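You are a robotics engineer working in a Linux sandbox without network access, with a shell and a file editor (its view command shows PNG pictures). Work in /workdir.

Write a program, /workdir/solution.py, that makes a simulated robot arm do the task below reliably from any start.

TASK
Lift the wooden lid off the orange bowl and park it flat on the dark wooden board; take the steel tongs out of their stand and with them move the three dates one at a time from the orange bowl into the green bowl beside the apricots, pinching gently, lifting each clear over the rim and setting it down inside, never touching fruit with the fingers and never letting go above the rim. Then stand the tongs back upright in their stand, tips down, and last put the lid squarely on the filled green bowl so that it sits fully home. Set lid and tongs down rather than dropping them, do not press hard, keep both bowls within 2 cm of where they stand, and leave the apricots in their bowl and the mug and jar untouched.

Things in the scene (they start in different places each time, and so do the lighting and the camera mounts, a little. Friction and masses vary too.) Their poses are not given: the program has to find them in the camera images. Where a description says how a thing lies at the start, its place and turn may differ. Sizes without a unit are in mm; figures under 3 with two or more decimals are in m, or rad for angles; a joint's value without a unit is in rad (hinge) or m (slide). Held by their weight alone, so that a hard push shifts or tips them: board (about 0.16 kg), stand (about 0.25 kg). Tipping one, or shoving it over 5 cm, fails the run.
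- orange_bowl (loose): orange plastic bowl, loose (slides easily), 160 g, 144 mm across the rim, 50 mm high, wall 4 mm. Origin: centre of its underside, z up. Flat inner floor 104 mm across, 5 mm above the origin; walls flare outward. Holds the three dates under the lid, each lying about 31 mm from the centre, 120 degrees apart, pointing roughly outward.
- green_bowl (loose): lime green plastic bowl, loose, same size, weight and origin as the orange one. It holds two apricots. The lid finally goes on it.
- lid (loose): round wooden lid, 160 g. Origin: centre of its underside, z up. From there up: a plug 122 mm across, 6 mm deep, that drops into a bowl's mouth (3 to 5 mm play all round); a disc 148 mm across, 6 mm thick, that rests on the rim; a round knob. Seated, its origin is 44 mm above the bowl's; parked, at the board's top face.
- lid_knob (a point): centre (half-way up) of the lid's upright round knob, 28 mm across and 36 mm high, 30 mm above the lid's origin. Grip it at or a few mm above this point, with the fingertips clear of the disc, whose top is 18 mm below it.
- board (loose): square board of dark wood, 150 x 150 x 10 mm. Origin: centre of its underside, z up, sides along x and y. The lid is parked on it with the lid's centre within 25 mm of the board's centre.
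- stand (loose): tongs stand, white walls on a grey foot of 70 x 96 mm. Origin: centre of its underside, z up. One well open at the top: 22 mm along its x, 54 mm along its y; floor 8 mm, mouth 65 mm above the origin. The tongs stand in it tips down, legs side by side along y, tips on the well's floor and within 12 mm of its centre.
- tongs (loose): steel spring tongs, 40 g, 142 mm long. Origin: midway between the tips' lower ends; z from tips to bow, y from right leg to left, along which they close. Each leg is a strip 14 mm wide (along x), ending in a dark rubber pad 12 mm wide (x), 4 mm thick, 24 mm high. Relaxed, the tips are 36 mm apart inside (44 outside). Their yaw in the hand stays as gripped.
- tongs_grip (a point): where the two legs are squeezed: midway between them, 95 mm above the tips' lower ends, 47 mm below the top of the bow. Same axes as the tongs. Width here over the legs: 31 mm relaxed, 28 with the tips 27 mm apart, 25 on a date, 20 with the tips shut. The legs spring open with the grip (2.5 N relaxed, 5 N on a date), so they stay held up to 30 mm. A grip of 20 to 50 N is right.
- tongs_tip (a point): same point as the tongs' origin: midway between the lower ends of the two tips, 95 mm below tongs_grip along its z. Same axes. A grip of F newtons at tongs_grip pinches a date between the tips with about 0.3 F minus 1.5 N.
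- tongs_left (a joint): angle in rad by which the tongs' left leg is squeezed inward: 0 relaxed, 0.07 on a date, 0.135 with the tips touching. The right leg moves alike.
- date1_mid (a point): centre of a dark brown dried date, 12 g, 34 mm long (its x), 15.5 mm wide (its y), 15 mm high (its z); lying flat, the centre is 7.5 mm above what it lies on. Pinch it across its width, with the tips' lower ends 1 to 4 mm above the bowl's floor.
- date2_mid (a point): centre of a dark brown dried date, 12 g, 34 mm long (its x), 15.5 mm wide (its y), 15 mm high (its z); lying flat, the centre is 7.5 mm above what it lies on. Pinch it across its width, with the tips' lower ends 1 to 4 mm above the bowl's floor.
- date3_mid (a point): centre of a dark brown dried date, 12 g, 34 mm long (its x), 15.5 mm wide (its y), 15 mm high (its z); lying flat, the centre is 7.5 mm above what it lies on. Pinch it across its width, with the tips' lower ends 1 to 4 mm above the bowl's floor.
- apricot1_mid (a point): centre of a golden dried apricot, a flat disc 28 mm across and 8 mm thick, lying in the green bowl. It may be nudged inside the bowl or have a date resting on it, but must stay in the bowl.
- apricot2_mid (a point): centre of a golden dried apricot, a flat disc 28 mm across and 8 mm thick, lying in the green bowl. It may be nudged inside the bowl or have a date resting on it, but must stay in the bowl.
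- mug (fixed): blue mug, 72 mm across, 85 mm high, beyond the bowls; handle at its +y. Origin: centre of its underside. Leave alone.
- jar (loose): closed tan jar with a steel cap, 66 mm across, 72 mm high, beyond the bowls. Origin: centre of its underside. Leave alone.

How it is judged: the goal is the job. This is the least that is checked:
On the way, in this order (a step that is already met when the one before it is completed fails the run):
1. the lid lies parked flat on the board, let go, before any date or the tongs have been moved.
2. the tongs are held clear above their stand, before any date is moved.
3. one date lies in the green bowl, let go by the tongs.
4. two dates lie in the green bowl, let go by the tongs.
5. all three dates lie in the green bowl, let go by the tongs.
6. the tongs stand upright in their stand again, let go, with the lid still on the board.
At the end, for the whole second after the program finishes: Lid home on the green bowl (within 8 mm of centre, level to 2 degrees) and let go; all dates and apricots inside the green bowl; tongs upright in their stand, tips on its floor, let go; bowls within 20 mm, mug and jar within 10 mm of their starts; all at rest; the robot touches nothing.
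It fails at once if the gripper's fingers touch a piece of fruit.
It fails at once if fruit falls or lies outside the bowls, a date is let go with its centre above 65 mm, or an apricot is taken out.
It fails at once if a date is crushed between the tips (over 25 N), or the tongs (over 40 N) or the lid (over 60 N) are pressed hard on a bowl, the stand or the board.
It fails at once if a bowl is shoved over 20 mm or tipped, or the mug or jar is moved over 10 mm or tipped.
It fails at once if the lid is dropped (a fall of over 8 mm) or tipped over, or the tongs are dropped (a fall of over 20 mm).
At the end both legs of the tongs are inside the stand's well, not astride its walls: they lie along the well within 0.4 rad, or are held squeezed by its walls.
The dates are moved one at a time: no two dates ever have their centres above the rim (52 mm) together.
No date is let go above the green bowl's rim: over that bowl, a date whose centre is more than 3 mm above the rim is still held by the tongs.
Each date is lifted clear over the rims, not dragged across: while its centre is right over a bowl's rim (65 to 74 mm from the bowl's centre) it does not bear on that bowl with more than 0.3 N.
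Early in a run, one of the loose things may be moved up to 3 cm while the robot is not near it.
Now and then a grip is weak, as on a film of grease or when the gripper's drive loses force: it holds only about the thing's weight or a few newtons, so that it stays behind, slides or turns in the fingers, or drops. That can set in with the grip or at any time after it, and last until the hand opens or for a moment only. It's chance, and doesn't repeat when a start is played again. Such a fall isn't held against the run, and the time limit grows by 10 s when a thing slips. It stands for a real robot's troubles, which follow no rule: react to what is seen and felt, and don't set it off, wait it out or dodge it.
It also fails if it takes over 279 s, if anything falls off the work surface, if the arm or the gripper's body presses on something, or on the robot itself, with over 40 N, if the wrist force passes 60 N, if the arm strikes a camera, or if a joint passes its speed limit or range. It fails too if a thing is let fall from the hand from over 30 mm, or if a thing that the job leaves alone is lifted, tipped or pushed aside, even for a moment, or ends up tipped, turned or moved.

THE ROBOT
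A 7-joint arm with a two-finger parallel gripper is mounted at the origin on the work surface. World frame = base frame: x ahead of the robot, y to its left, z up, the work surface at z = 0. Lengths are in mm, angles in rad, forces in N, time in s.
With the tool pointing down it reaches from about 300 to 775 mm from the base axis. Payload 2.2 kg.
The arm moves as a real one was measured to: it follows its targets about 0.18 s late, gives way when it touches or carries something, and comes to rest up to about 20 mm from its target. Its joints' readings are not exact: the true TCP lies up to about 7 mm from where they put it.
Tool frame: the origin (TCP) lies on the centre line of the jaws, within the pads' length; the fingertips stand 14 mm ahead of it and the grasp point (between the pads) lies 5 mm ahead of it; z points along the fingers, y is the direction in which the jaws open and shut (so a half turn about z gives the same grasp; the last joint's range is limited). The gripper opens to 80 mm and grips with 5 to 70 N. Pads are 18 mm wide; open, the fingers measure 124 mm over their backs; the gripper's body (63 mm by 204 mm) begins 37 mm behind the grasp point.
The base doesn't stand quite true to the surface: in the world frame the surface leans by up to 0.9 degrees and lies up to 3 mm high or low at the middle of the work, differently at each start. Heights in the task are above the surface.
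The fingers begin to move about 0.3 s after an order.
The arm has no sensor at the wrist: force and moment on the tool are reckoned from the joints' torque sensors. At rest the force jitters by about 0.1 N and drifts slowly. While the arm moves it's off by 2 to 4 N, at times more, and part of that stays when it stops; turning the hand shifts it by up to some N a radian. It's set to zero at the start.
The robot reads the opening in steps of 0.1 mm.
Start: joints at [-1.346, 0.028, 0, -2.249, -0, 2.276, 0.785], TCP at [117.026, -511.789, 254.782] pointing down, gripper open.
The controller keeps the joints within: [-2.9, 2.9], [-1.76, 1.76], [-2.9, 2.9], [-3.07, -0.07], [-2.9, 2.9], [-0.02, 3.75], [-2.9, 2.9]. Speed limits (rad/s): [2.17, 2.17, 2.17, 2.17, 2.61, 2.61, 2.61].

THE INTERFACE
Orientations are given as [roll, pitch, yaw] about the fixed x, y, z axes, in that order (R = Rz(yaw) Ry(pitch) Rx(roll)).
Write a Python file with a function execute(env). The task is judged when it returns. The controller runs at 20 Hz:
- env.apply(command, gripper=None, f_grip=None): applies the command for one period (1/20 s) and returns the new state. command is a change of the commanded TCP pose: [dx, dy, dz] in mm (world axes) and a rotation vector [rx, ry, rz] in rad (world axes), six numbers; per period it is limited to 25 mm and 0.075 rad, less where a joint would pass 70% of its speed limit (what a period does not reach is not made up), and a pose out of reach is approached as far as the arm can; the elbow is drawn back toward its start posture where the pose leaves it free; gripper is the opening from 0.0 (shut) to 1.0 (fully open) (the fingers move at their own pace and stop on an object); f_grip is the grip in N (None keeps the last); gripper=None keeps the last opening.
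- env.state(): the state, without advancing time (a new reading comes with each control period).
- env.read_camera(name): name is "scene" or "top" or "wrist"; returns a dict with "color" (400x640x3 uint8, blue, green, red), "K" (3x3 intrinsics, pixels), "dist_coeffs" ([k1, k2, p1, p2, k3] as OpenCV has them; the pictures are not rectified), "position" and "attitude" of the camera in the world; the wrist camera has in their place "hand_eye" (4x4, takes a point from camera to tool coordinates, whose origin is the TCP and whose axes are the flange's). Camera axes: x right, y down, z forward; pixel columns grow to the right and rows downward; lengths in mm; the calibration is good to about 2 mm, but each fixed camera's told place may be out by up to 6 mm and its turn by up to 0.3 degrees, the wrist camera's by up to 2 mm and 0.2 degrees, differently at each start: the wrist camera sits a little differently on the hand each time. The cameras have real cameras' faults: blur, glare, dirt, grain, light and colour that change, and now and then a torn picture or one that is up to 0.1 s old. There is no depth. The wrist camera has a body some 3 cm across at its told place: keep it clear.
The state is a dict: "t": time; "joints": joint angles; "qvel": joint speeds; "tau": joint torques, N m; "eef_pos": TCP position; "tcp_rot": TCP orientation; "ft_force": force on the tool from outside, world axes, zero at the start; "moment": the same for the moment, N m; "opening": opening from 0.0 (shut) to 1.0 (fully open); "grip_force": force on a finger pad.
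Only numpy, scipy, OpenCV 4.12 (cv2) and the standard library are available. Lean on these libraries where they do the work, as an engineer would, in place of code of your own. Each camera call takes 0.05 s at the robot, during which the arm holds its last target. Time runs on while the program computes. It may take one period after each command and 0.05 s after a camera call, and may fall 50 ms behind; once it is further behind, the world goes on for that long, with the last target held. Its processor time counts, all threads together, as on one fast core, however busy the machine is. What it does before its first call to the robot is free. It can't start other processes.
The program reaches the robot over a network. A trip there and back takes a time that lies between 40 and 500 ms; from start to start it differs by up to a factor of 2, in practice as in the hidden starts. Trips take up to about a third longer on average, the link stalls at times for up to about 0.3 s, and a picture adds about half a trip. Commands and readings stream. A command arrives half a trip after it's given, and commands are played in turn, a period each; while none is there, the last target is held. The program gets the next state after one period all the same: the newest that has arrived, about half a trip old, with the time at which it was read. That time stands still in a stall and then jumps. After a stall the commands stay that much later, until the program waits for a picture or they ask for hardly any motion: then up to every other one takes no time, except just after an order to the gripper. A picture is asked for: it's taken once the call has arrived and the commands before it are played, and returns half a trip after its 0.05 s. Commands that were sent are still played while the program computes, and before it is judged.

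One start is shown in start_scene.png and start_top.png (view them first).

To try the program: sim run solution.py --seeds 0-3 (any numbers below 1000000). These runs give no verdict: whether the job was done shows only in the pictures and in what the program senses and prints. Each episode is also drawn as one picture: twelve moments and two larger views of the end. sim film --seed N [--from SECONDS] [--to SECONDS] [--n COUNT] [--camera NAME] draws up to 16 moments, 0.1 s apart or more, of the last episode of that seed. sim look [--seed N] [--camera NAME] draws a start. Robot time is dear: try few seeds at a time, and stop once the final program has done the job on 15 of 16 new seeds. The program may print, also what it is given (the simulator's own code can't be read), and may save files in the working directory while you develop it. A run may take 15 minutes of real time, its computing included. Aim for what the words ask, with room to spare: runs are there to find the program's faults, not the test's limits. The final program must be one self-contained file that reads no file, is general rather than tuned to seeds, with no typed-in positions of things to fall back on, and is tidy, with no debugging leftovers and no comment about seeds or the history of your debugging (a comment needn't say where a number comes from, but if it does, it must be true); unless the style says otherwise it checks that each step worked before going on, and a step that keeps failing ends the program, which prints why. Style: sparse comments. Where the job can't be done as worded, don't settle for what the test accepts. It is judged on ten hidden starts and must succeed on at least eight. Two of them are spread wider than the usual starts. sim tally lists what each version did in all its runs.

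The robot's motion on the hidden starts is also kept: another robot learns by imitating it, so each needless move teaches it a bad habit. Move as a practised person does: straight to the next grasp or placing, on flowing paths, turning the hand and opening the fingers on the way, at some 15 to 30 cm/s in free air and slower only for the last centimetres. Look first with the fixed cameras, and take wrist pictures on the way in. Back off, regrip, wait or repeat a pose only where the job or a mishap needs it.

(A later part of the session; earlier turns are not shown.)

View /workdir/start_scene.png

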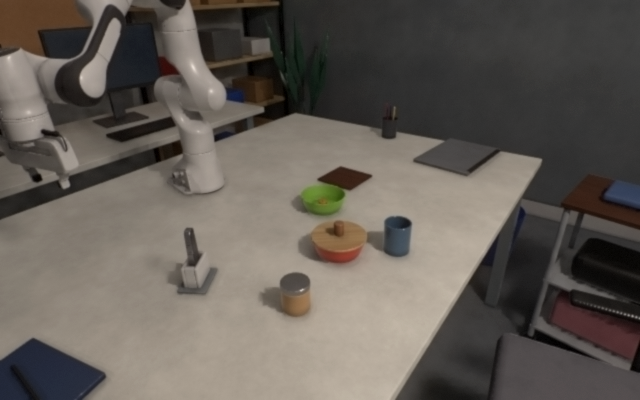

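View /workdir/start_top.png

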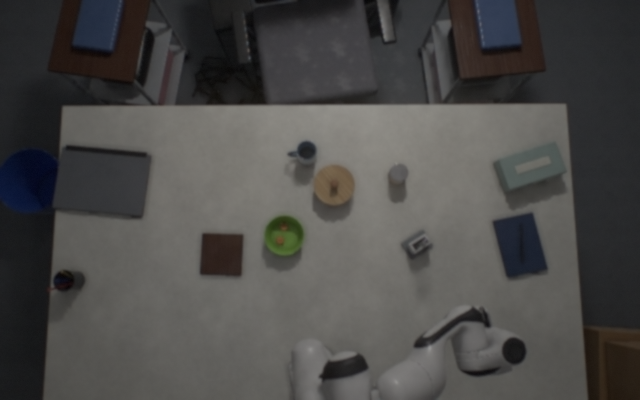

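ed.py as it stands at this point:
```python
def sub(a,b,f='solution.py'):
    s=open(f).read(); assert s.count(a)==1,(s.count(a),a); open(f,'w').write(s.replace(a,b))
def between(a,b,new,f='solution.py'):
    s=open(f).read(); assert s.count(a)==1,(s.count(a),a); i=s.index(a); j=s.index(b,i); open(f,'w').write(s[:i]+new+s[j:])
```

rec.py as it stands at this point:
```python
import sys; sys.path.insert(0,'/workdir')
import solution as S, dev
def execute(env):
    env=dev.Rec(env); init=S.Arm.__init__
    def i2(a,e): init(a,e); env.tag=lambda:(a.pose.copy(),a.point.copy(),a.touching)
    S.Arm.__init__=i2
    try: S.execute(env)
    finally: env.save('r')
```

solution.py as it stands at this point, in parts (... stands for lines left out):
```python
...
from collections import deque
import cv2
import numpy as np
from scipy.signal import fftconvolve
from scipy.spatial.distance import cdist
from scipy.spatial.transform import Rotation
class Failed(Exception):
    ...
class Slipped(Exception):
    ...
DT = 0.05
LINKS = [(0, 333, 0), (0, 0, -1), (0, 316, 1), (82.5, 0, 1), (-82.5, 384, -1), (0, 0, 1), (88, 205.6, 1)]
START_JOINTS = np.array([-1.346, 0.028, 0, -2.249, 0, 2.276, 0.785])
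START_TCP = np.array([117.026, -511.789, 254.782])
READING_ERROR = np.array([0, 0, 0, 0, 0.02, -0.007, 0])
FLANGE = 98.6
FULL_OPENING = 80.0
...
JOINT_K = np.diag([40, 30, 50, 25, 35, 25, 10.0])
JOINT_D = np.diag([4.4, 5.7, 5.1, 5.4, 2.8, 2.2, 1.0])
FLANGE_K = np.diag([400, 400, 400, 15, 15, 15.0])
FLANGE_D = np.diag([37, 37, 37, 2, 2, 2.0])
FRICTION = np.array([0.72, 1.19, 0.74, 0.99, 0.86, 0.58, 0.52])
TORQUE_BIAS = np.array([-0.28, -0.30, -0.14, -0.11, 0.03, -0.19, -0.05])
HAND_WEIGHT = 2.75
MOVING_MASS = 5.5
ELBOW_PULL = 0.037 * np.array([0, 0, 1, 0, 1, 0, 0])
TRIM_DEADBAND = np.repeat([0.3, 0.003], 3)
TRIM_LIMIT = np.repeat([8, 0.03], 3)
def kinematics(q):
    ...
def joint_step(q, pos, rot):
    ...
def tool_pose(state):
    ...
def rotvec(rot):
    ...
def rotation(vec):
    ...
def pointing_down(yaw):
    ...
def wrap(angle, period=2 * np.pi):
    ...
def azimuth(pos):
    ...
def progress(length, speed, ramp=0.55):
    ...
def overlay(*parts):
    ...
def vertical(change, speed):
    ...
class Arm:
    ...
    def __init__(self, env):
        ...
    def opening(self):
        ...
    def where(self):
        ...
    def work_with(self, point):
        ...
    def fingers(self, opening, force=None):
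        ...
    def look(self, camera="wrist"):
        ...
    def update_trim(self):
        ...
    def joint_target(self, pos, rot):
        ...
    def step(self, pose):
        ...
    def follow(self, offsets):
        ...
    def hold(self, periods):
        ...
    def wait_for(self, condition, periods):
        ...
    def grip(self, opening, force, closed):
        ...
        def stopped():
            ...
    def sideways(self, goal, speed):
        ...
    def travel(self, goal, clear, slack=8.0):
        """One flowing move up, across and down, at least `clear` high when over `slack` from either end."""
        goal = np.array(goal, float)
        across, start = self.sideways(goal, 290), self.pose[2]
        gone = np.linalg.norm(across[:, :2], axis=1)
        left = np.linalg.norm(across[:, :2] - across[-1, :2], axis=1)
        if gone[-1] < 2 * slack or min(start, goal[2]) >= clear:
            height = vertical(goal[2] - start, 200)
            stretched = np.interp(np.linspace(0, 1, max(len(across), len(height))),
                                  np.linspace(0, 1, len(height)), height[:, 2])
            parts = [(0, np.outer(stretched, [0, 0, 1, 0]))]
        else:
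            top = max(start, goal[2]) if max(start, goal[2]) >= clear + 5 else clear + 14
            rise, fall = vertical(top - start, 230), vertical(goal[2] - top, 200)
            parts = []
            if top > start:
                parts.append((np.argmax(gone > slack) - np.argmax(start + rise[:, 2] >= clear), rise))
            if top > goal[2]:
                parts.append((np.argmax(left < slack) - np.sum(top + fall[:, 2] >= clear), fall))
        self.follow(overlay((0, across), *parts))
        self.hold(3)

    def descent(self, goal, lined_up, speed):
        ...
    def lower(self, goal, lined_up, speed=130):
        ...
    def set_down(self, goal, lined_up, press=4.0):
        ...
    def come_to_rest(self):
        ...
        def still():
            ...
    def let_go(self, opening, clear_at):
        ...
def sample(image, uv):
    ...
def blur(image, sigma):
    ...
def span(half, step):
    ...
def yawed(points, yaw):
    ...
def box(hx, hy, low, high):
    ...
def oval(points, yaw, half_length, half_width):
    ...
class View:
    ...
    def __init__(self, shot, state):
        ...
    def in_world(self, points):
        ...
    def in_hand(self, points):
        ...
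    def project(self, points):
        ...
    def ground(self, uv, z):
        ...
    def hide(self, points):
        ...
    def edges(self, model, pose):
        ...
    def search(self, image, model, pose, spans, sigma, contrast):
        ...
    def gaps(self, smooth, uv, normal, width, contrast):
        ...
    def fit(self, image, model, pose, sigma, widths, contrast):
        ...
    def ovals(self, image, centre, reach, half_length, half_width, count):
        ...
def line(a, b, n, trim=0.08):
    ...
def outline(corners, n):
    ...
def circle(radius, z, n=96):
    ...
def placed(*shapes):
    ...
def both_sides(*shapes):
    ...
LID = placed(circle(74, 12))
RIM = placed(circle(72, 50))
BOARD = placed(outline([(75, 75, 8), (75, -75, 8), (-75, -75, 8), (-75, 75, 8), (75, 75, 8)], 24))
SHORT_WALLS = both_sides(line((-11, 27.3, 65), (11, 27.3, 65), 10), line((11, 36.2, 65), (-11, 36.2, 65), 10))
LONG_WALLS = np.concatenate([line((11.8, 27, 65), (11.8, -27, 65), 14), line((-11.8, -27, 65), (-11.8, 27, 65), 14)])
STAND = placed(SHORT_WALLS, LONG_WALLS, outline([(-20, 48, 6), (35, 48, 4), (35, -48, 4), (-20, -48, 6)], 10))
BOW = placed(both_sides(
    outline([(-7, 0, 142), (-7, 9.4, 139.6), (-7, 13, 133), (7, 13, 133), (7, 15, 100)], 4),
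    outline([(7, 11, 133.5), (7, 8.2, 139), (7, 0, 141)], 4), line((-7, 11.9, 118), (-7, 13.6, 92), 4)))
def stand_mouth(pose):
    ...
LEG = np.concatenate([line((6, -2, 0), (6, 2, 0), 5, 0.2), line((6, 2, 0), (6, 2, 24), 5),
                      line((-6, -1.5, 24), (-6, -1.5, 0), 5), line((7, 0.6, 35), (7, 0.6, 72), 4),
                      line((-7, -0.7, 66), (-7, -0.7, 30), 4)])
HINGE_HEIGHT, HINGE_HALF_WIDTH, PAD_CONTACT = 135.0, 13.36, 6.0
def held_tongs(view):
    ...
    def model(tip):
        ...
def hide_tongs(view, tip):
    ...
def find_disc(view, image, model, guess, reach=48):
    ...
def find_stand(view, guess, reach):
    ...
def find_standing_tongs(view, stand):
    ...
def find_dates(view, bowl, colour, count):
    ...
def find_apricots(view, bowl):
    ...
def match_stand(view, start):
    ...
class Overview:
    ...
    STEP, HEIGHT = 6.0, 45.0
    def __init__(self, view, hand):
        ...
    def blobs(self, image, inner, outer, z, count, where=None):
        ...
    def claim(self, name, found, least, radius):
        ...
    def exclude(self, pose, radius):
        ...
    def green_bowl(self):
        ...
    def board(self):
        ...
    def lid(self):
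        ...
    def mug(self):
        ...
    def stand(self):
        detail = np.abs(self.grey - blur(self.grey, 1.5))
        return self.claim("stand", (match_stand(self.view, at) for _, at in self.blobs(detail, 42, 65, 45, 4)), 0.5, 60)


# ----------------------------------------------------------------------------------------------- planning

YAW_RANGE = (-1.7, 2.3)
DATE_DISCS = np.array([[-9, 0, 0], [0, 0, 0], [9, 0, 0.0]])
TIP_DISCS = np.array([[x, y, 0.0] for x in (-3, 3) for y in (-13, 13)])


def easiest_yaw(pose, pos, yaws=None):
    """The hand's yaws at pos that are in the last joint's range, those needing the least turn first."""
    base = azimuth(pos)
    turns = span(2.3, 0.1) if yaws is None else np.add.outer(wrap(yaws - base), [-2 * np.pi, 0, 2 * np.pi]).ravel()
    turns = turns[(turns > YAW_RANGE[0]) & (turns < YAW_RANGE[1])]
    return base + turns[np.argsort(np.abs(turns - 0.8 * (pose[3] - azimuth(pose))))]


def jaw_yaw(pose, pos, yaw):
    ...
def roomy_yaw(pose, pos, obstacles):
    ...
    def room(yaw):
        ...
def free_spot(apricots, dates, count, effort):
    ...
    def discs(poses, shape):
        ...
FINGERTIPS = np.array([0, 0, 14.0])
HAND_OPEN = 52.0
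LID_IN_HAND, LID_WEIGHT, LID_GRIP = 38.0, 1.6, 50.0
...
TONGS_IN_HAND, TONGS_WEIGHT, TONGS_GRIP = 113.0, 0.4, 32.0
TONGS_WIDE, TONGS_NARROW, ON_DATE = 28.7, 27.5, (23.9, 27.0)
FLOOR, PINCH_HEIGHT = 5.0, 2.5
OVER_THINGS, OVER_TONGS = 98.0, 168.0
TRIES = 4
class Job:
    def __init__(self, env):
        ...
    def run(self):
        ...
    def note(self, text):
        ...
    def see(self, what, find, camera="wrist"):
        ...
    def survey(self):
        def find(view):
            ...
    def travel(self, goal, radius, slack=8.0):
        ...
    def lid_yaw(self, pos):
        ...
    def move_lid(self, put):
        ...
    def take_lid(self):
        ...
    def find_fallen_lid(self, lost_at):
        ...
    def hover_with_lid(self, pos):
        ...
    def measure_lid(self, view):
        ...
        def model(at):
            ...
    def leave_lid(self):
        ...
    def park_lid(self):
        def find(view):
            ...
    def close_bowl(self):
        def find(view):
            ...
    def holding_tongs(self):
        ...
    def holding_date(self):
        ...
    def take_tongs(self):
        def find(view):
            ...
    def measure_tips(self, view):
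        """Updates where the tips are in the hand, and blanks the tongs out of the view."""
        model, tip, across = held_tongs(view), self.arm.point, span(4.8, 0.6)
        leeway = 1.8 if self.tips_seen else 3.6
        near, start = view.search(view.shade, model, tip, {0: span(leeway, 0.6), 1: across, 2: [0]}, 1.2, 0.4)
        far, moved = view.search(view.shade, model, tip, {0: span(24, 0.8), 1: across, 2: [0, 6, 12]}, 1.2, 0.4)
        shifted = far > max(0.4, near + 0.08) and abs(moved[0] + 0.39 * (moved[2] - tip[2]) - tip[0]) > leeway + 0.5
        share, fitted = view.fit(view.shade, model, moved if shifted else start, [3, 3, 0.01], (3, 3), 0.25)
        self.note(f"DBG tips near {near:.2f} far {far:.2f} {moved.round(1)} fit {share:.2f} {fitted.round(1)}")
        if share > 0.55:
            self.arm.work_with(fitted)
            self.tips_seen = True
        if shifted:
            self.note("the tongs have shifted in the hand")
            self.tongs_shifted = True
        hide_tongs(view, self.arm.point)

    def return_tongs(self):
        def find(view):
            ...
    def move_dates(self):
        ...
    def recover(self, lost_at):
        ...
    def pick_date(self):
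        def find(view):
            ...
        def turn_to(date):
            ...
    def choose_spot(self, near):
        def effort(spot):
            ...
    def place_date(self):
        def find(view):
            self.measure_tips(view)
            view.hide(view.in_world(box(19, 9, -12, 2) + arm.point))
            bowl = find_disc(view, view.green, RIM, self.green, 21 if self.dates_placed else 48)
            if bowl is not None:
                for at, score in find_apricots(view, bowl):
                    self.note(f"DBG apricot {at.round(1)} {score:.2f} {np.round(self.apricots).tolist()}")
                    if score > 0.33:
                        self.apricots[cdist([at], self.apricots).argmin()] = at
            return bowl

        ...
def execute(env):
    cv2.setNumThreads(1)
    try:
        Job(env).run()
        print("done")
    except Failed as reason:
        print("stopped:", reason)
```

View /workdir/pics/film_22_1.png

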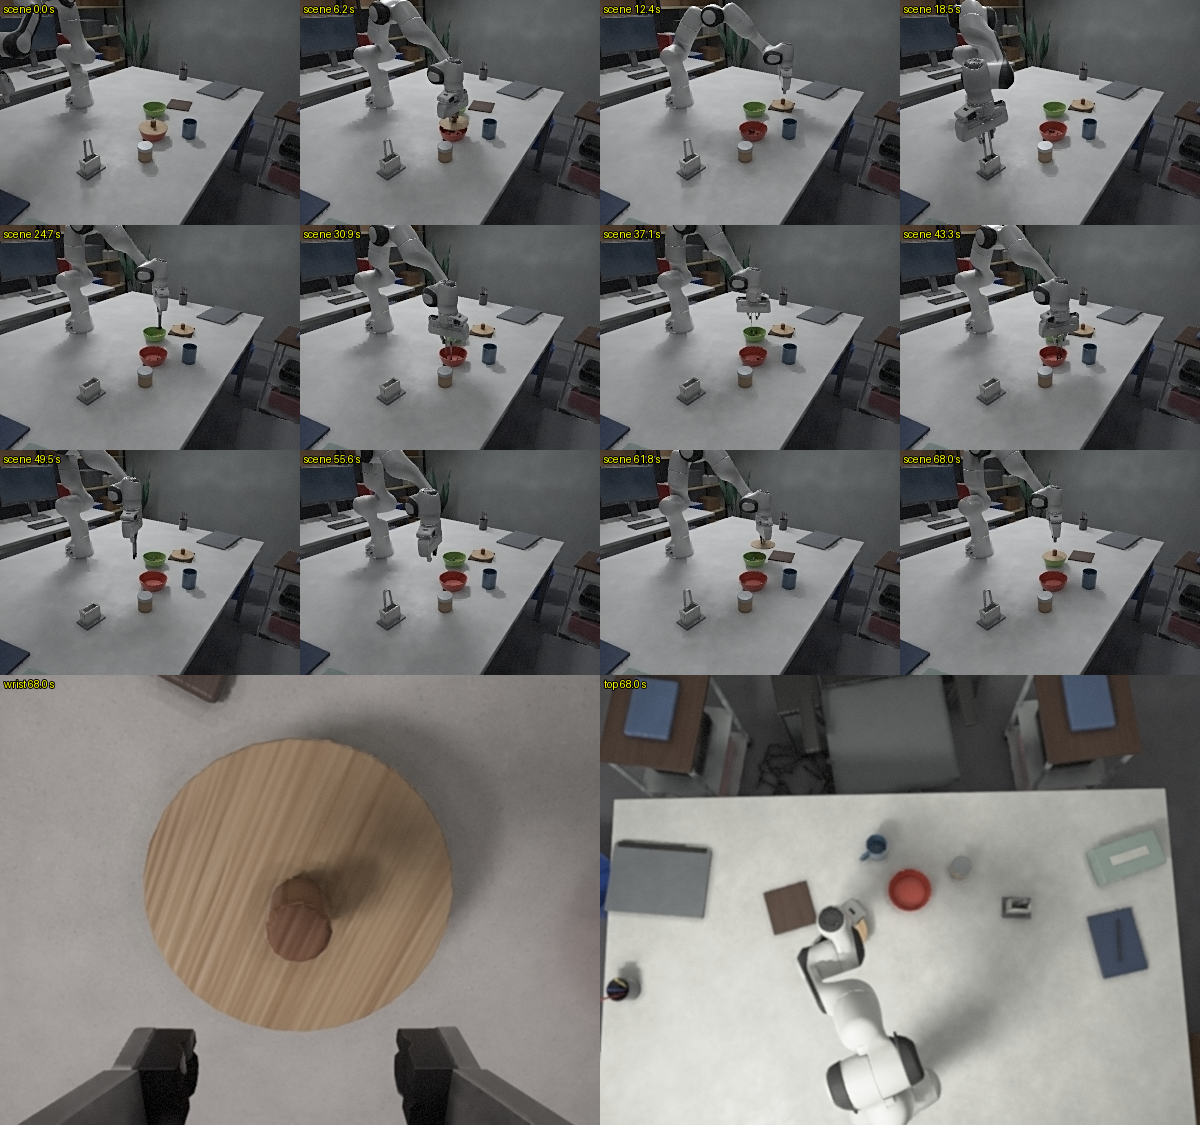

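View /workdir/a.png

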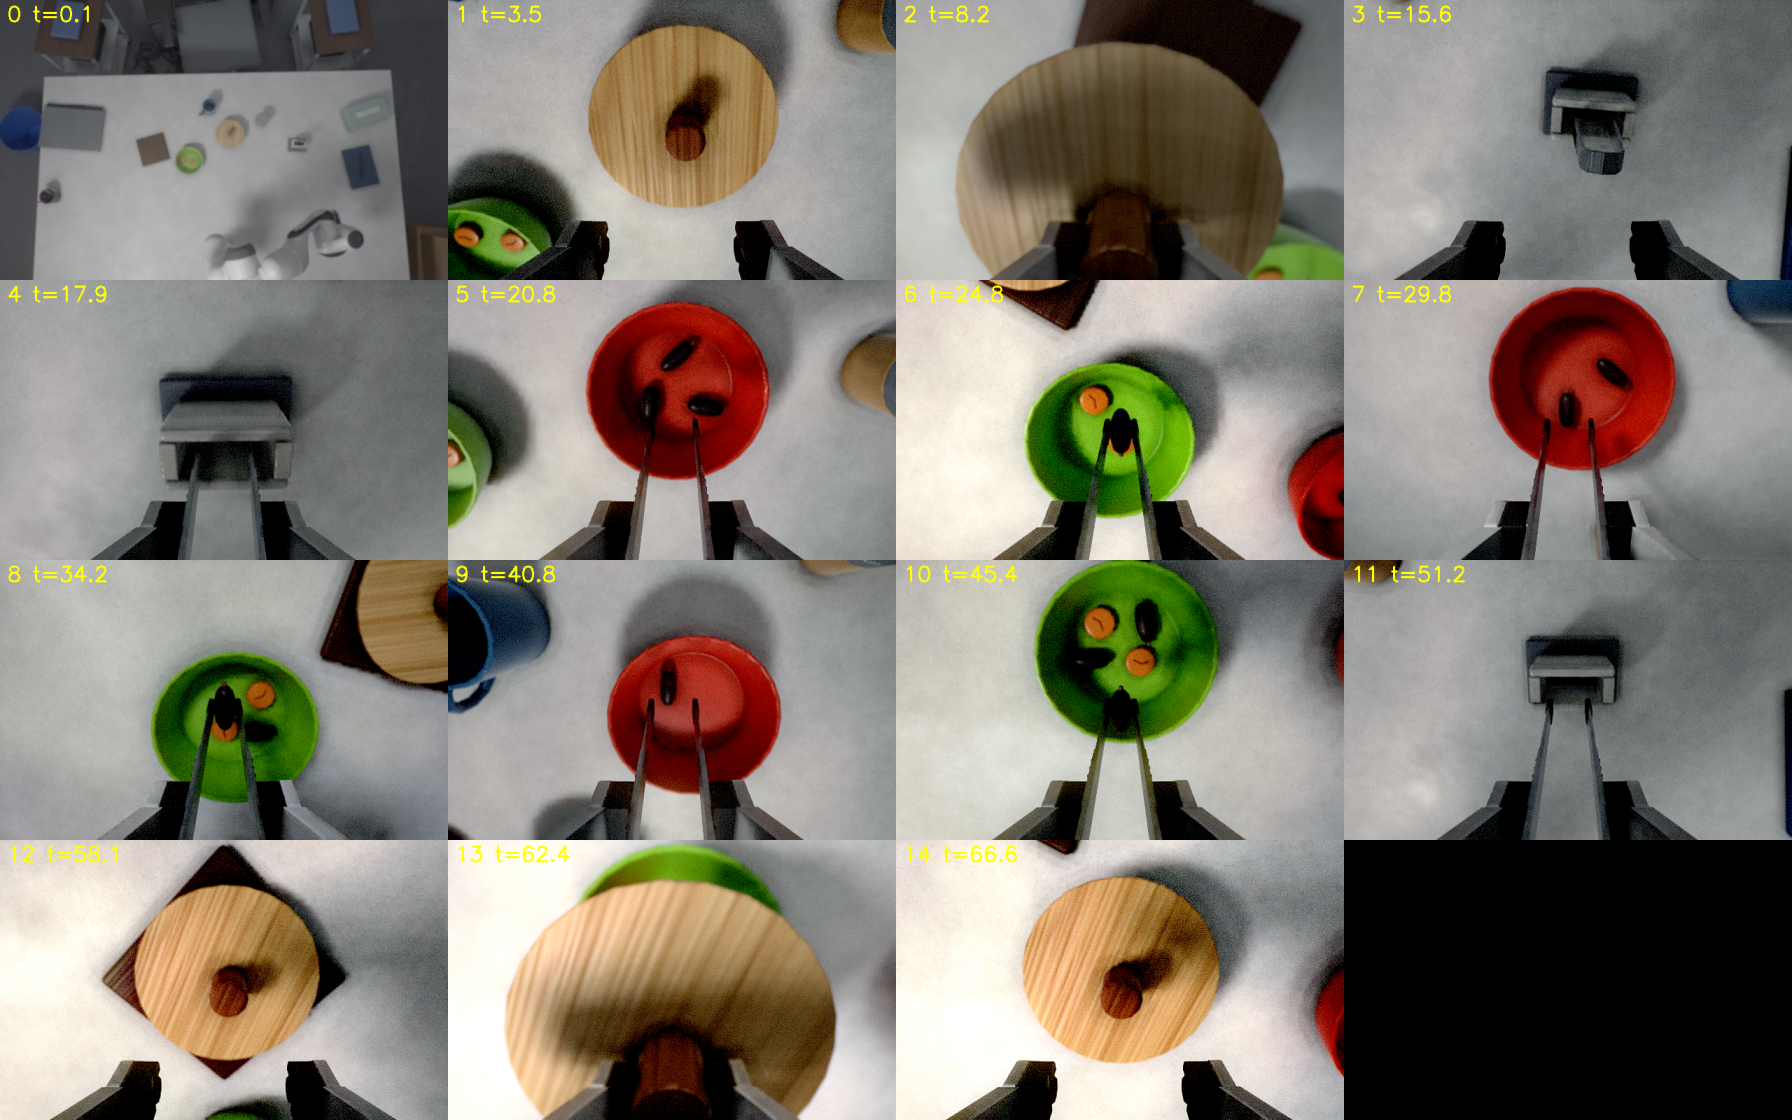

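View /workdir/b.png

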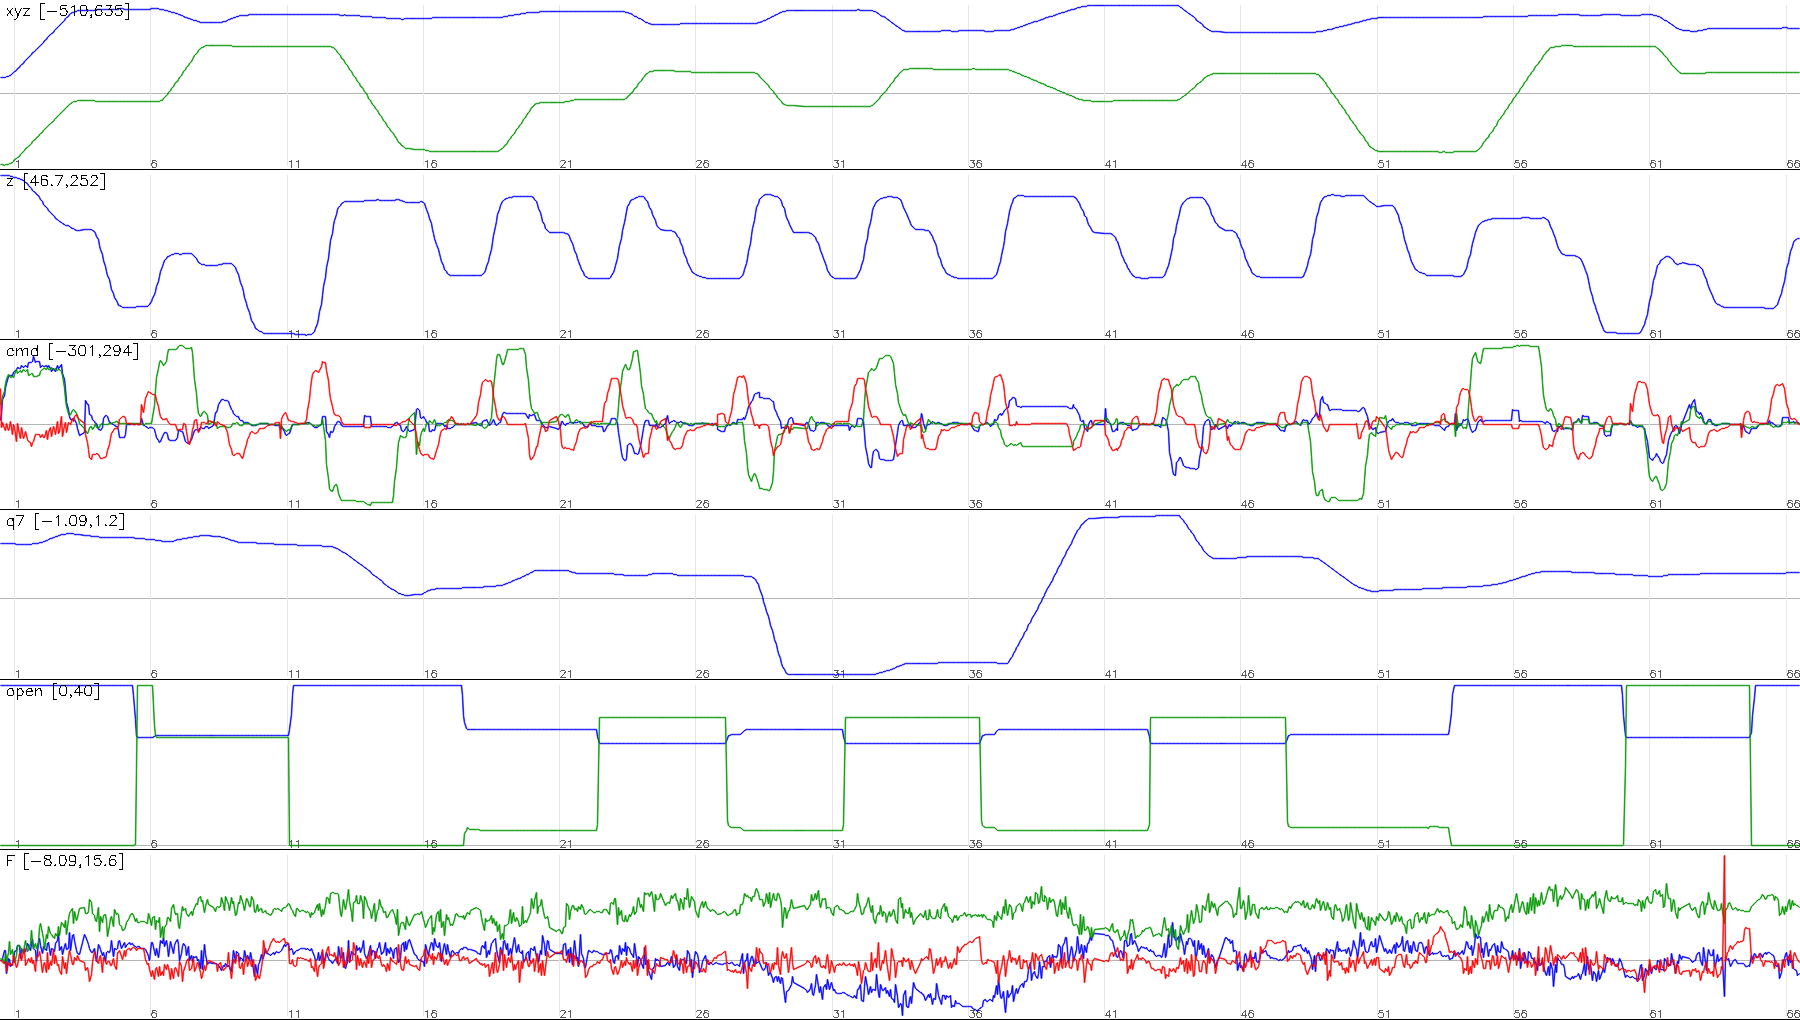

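```bash
cd /workdir; python3 - <<'E'
from ed import *
between("            height = vertical(goal[2] - start, 200)","        else:\n            top",'''            change = goal[2] - start
            parts = [(0, vertical(change, min(200, abs(change) / max(len(across) * DT - 0.55, DT) + 0.01)))]
''')
sub("YAW_RANGE = (-1.7, 2.3)","YAW_RANGE = (-1.7, 3.1)")
sub("span(2.3, 0.1) if","span(3.1, 0.1) if")
sub('''            if bowl is not None:
                for at, score''','''            if bowl is not None and not self.dates_placed:
                for at, score''')
sub("score > 0.33","score > 0.2")
sub("        if share > 0.55:\n            self.arm.work_with(fitted)","        if share > 0.55 and (shifted or not self.holding_date()):\n            self.arm.work_with(fitted)")
sub("    cv2.setNumThreads(1)\n","    cv2.setNumThreads(1)\n    np.set_printoptions(suppress=True)  # DBG\n")
E
sim run rec.py --seeds 3-12 > o1.txt; grep -v -E "apricot|at date|DBG orange|pinched|tips near" o1.txt | cut -c1-170
```

```text
seed 3: ran (74.8 s, 0.57 s of it while the program computed)
  peaks (forces smoothed over 0.04 s; joint_speed as a share of its limit): {'wrist_N': 7.12, 'joint_speed': 0.39}
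  printed:
      5.6 s  lid gripped
      7.5 s  DBG lid in hand [-1.7 -0.2 37.2] 0.93
      7.5 s  DBG board [24.67 -2.34 -0.    0.04] 0.96
     11.0 s  lid parked, DBG 2.5
     15.8 s  DBG stand [449.66 358.64  -0.58   0.92] tongs [-2.22 -2.13  8.   -0.03] near [ 1.34 -0.22  0.19  0.  ]
     15.8 s  tongs gripped DBG [  0.   0. 112.] 3.9
     27.3 s  date 1 set down DBG [-11.   19.1   0. ] rest -1.6 green [ 521.4 -421.9   -3.1]
     37.7 s  date 2 set down DBG [ 21.9 -21.9   2.4] rest 0.3 green [ 522.2 -419.3   -2.6]
     49.1 s  date 3 set down DBG [ -8.  -29.9   1.6] rest -2.0 green [ 523.7 -419.7   -2.2]
     55.9 s  tongs in their stand DBG -0.9
     60.4 s  lid gripped
     61.6 s  the lid slipped
     65.5 s  lid gripped
     69.1 s  DBG lid in hand [-1.8 -0.6 36.7] 1.00
     69.1 s  DBG green [ 0.24 -1.72  0.04] 1.00
     71.1 s  DBG lid rest 0.6
     73.4 s  lid on the green bowl, 1.4 mm off centre DBG [ 1.4 -0.1 -0.7]
    done
    saved d/r_6576.pkl
seed 4: ran (73.08 s, 0.52 s of it while the program computed)
  peaks (forces smoothed over 0.04 s; joint_speed as a share of its limit): {'wrist_N': 6.38, 'joint_speed': 0.35}
  printed:
      5.8 s  lid gripped
      9.3 s  DBG lid in hand [-3.1 -0.5 37.8] 0.77
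      9.3 s  DBG board [22.56 -2.43 -0.   -0.05] 0.78
     12.7 s  lid parked, DBG 0.1
     17.8 s  DBG stand [643.33 221.25   1.48  -0.25] tongs [ 0.4  -0.01  8.    0.02] near [-0.79 -0.26 -1.13 -0.  ]
     17.8 s  tongs gripped DBG [  0.    0.  113.9] 3.8
     25.2 s  the tongs have shifted in the hand
     28.8 s  date 1 set down DBG [29.9  8.   2.6] rest -1.5 green [ 512.2 -425.5    4.3]
     38.7 s  date 2 set down DBG [-31.    0.    1.6] rest -0.1 green [ 513.5 -426.     3.7]
     51.2 s  date 3 set down DBG [ 21.9 -21.9   2.6] rest -1.6 green [ 512.  -425.2    4.3]
     58.5 s  tongs in their stand DBG -1.8
     63.4 s  lid gripped
     67.6 s  DBG lid in hand [-0.4 -0.5 37.9] 0.96
     67.6 s  DBG green [ 1.55 -1.46  0.01] 1.00
     69.5 s  DBG lid rest -0.1
     71.8 s  lid on the green bowl, 1.6 mm off centre DBG [ 1.  -1.2 -0.7]
    done
    saved d/r_8918.pkl
seed 5: ran (72.13 s, 0.64 s of it while the program computed)
  peaks (forces smoothed over 0.04 s; joint_speed as a share of its limit): {'wrist_N': 6.19, 'joint_speed': 0.45}
  printed:
      5.9 s  lid gripped
      9.7 s  DBG lid in hand [-1.8 -0.2 37.6] 0.93
      9.7 s  DBG board [-20.63   6.9   -0.     0.04] 0.62
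     13.2 s  lid parked, DBG -5.6
     18.3 s  DBG stand [ 599.98 -119.72   -1.88    0.55] tongs [-0.9  -1.7   8.   -0.01] near [-0.22 -1.32  0.83  0.01]
     18.3 s  tongs gripped DBG [  0.    0.  111.6] 3.4
     29.4 s  date 1 set down DBG [ 21.9 -21.9   1. ] rest -1.6 green [505.1 394.2   4.6]
     39.8 s  date 2 set down DBG [-31.    0.    2.1] rest -1.2 green [503.9 394.4   4.5]
     50.7 s  date 3 set down DBG [-15.5  26.8   0.3] rest 1.9 green [505.  394.4   4.2]
     56.8 s  tongs in their stand DBG -0.1
     61.8 s  lid gripped
     66.6 s  DBG lid in hand [ 0.2 -0.7 37.7] 0.95
     66.6 s  DBG green [ 0.49 -0.11  0.  ] 1.00
     68.5 s  DBG lid rest 0.6
     70.8 s  lid on the green bowl, 3.1 mm off centre DBG [ 2.6  1.7 -0.1]
    done
    saved d/r_8120.pkl
seed 6: ran (78.59 s, 0.74 s of it while the program computed)
  peaks (forces smoothed over 0.04 s; joint_speed as a share of its limit): {'wrist_N': 5.32, 'joint_speed': 0.36}
  printed:
      6.3 s  lid gripped
      8.7 s  DBG lid in hand [-1.8 -0.1 38.4] 0.92
      8.7 s  DBG board [40.05  0.37 -0.   -0.04] 0.75
     12.0 s  lid parked, DBG -1.2
     17.9 s  DBG stand [542.46 403.04   6.36   0.35] tongs [ 0.77 -0.94  8.    0.02] near [-0.9  -2.42 -1.81 -0.  ]
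     17.9 s  tongs gripped DBG [  0.    0.  114.4] 3.8
     30.1 s  date 1 set down DBG [31.   0.   2.9] rest -1.7 green [ 423.1 -394.9    5.1]
     41.7 s  date 2 set down DBG [-15.5 -26.8   1.8] rest -0.3 green [ 424.  -394.8    4.9]
     57.2 s  date 3 set down DBG [ 15.5 -26.8   0. ] rest -1.7 green [ 423.2 -395.3    5.3]
     65.2 s  tongs in their stand DBG -2.8
     70.8 s  lid gripped
     73.1 s  DBG lid in hand [-0.   0.1 38. ] 0.85
     73.1 s  DBG green [ 1.02  0.29 -0.01] 1.00
     75.1 s  DBG lid rest -0.2
     77.2 s  lid on the green bowl, 1.0 mm off centre DBG [ 0.7 -0.7 -0.2]
    done
    saved d/r_2885.pkl
seed 7: ran (67.81 s, 0.68 s of it while the program computed)
  peaks (forces smoothed over 0.04 s; joint_speed as a share of its limit): {'wrist_N': 6.06, 'joint_speed': 0.37}
  printed:
      5.9 s  lid gripped
      8.3 s  DBG lid in hand [-1.6 -1.2 37. ] 1.00
      8.3 s  DBG board [-10.67  -6.35  -0.     0.04] 0.96
     11.0 s  lid parked, DBG -2.5
     16.0 s  DBG stand [ 446.69 -434.97   -1.86   -0.27] tongs [-2.24 -0.49  8.   -0.03] near [ 0.25  0.72 -0.37  0.  ]
     16.0 s  tongs gripped DBG [  0.    0.  112.8] 4.2
     26.7 s  date 1 set down DBG [21.9 21.9  1.6] rest 0.1 green [378.7 405.7   5.8]
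     36.5 s  date 2 set down DBG [ 0.  22.   2.4] rest -0.0 green [382.5 405.7   6.2]
     46.7 s  date 3 set down DBG [29.9 -8.   1. ] rest -0.4 green [381.  408.7   5.4]
     53.6 s  tongs in their stand DBG -0.8
     58.4 s  lid gripped
     62.1 s  DBG lid in hand [-0.6 -1.8 37.2] 0.95
     62.1 s  DBG green [3.05 0.78 0.06] 1.00
     64.1 s  DBG lid rest 1.1
     66.5 s  lid on the green bowl, 3.8 mm off centre DBG [3.1 2.2 0.4]
    done
    saved d/r_5377.pkl
seed 8: ran (74.08 s, 0.78 s of it while the program computed)
  peaks (forces smoothed over 0.04 s; joint_speed as a share of its limit): {'wrist_N': 5.17, 'joint_speed': 0.3}
  printed:
      5.9 s  lid gripped
      7.8 s  DBG lid in hand [-2.4 -1.1 37.9] 0.81
      7.8 s  DBG board [32.51  7.45 -0.   -0.09] 0.76
     11.3 s  lid parked, DBG -0.2
     17.1 s  DBG stand [457.25 411.71   2.5   -0.06] tongs [ 0.14  0.08  8.   -0.01] near [ 0.09 -2.49 -1.36  0.  ]
     17.1 s  tongs gripped DBG [  0.    0.  113.4] 4.2
     30.1 s  date 1 set down DBG [0.  0.  2.1] rest -1.5 green [ 454.2 -419.4    2.4]
     40.7 s  date 2 set down DBG [31.   0.   2.6] rest -1.0 green [ 452.9 -418.9    2.4]
     52.5 s  date 3 set down DBG [ 8.  29.9  0.3] rest -1.4 green [ 452.2 -420.4    2.5]
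     60.5 s  tongs in their stand DBG -2.1
     66.4 s  lid gripped
     68.5 s  DBG lid in hand [-0.1 -1.1 37.3] 0.96
     68.5 s  DBG green [3.49 0.7  0.04] 1.00
     70.5 s  DBG lid rest 0.0
     72.7 s  lid on the green bowl, 1.0 mm off centre DBG [ 0.7 -0.7 -0.5]
    done
    saved d/r_1293.pkl
seed 9: ran (69.35 s, 0.41 s of it while the program computed)
  peaks (forces smoothed over 0.04 s; joint_speed as a share of its limit): {'wrist_N': 5.71, 'joint_speed': 0.41}
  printed:
      6.0 s  lid gripped
      8.1 s  DBG lid in hand [-1.3  0.4 37.9] 1.00
      8.1 s  DBG board [11.37  7.09 -0.    0.05] 1.00
     11.4 s  lid parked, DBG 0.4
     16.5 s  DBG stand [545.37 -49.12   1.62   0.56] tongs [-0.35 -0.41  8.    0.  ] near [-0.69  0.73 -0.23  0.  ]
     16.5 s  tongs gripped DBG [  0.    0.  112.6] 3.6
     28.4 s  date 1 set down DBG [ 0. 31.  0.] rest -1.3 green [ 442.2 -260.2    2.4]
     39.0 s  date 2 set down DBG [ -8.  -29.9   2.1] rest -0.3 green [ 442.2 -259.4    2.1]
     50.6 s  date 3 set down DBG [ 21.9 -21.9   1. ] rest -0.5 green [ 442.8 -260.1    2.8]
     55.4 s  tongs in their stand DBG -0.7
     60.5 s  lid gripped
     63.7 s  DBG lid in hand [-0.7 -0.2 37.4] 1.00
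     63.7 s  DBG green [ 0.88 -0.84 -0.01] 1.00
     65.7 s  DBG lid rest -0.0
     68.0 s  lid on the green bowl, 2.3 mm off centre DBG [ 1.9 -1.4 -0.5]
    done
    saved d/r_101.pkl
seed 10: ran (66.68 s, 0.53 s of it while the program computed)
  peaks (forces smoothed over 0.04 s; joint_speed as a share of its limit): {'wrist_N': 5.46, 'joint_speed': 0.42}
  printed:
      6.1 s  lid gripped
      8.3 s  DBG lid in hand [-2.  -2.3 38.1] 0.95
      8.3 s  DBG board [  5.01 -21.26  -0.    -0.04] 1.00
     11.6 s  lid parked, DBG 0.1
     17.0 s  DBG stand [ 456.73 -407.85    2.1     0.3 ] tongs [ 0.1  -0.65  8.   -0.01] near [-0.17  1.17 -1.   -0.  ]
     17.0 s  tongs gripped DBG [  0.    0.  113.5] 3.6
     27.5 s  date 1 set down DBG [-29.9   8.    0.8] rest -0.2 green [543.3 292.6   3. ]
     37.2 s  date 2 set down DBG [31.  0.  0.] rest -0.9 green [543.1 296.3   4.1]
     47.4 s  date 3 set down DBG [ 15.5 -26.8   2.4] rest -1.6 green [546.  295.9   3.9]
     54.0 s  tongs in their stand DBG -0.7
     59.2 s  lid gripped
     61.4 s  DBG lid in hand [-1.1 -2.4 38.2] 0.97
     61.4 s  DBG green [-0.99 -3.79 -0.01] 1.00
     63.3 s  DBG lid rest -0.3
     65.4 s  lid on the green bowl, 1.6 mm off centre DBG [ 1.3  0.9 -0.6]
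    done
    saved d/r_2773.pkl
seed 11: ran (71.66 s, 0.44 s of it while the program computed)
  peaks (forces smoothed over 0.04 s; joint_speed as a share of its limit): {'wrist_N': 7.15, 'joint_speed': 0.52}
  printed:
      6.7 s  lid gripped
      9.2 s  DBG lid in hand [-1.4  0.5 37. ] 0.97
      9.2 s  DBG board [37.11 18.72 -0.    0.05] 0.69
     12.9 s  lid parked, DBG 4.7
     18.7 s  DBG stand [ 379.35 -402.98   -2.14    0.02] tongs [-0.8   0.55  8.   -0.01] near [-0.67  0.4  -1.07 -0.01]
     18.7 s  tongs gripped DBG [  0.    0.  113.4] 3.4
     30.8 s  date 1 set down DBG [-31.   0.   1.] rest -2.1 green [514.2 100.5  -4. ]
     40.5 s  date 2 set down DBG [ 21.9 -21.9   0.5] rest 0.2 green [512.8 102.   -4.4]
     51.3 s  date 3 set down DBG [-15.5 -26.8   2.9] rest -1.1 green [512.8 103.6  -4.5]
     58.3 s  tongs in their stand DBG -2.2
     63.9 s  lid gripped
     66.1 s  DBG lid in hand [-0.2  0.5 37. ] 0.93
     66.1 s  DBG green [-1.3  -3.39 -0.04] 1.00
     68.0 s  DBG lid rest 1.0
     70.3 s  lid on the green bowl, 1.7 mm off centre DBG [1.7 0.1 0.2]
    done
    saved d/r_6612.pkl
seed 12: ran (76.47 s, 0.68 s of it while the program computed)
  peaks (forces smoothed over 0.04 s; joint_speed as a share of its limit): {'wrist_N': 8.74, 'joint_speed': 0.31}
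  printed:
      6.8 s  lid gripped
     10.7 s  DBG lid in hand [-1.1 -0.  37.1] 0.97
     10.7 s  DBG board [-11.01   5.6    0.     0.02] 0.97
     13.9 s  lid parked, DBG 5.5
     18.4 s  DBG stand [617.89  18.63   4.77  -0.32] tongs [-2.12  0.82  8.    0.01] near [-0.18 -1.36  0.07 -0.  ]
     18.4 s  tongs gripped DBG [  0.    0.  112.3] 4.0
     30.7 s  date 1 set down DBG [-11.   19.1   2.4] rest -0.9 green [ 321.1 -313.3    1.7]
     45.2 s  date 2 set down DBG [-31.   0.   1.] rest -2.7 green [ 321.6 -314.7    2.5]
     58.6 s  date 3 set down DBG [ 21.9 -21.9   2.4] rest -0.5 green [ 323.3 -313.3    1.9]
     64.2 s  tongs in their stand DBG -0.4
     68.5 s  lid gripped
     71.0 s  DBG lid in hand [-0.5 -0.6 37. ] 0.98
     71.0 s  DBG green [-0.13 -0.   -0.02] 1.00
     72.9 s  DBG lid rest 0.4
     75.1 s  lid on the green bowl, 1.4 mm off centre DBG [ 1.3 -0.4 -0.3]
    done
    saved d/r_7094.pkl
seed 3 drawn, picture: /workdir/pics/film_32_3.png
seed 4 drawn, picture: /workdir/pics/film_32_4.png
seed 5 drawn, picture: /workdir/pics/film_32_5.png
seed 6 drawn, picture: /workdir/pics/film_32_6.png
seed 7 drawn, picture: /workdir/pics/film_32_7.png
seed 8 drawn, picture: /workdir/pics/film_32_8.png
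seed 9 drawn, picture: /workdir/pics/film_32_9.png
seed 10 drawn, picture: /workdir/pics/film_32_10.png
seed 11 drawn, picture: /workdir/pics/film_32_11.png
seed 12 drawn, picture: /workdir/pics/film_32_12.png
10 run
```

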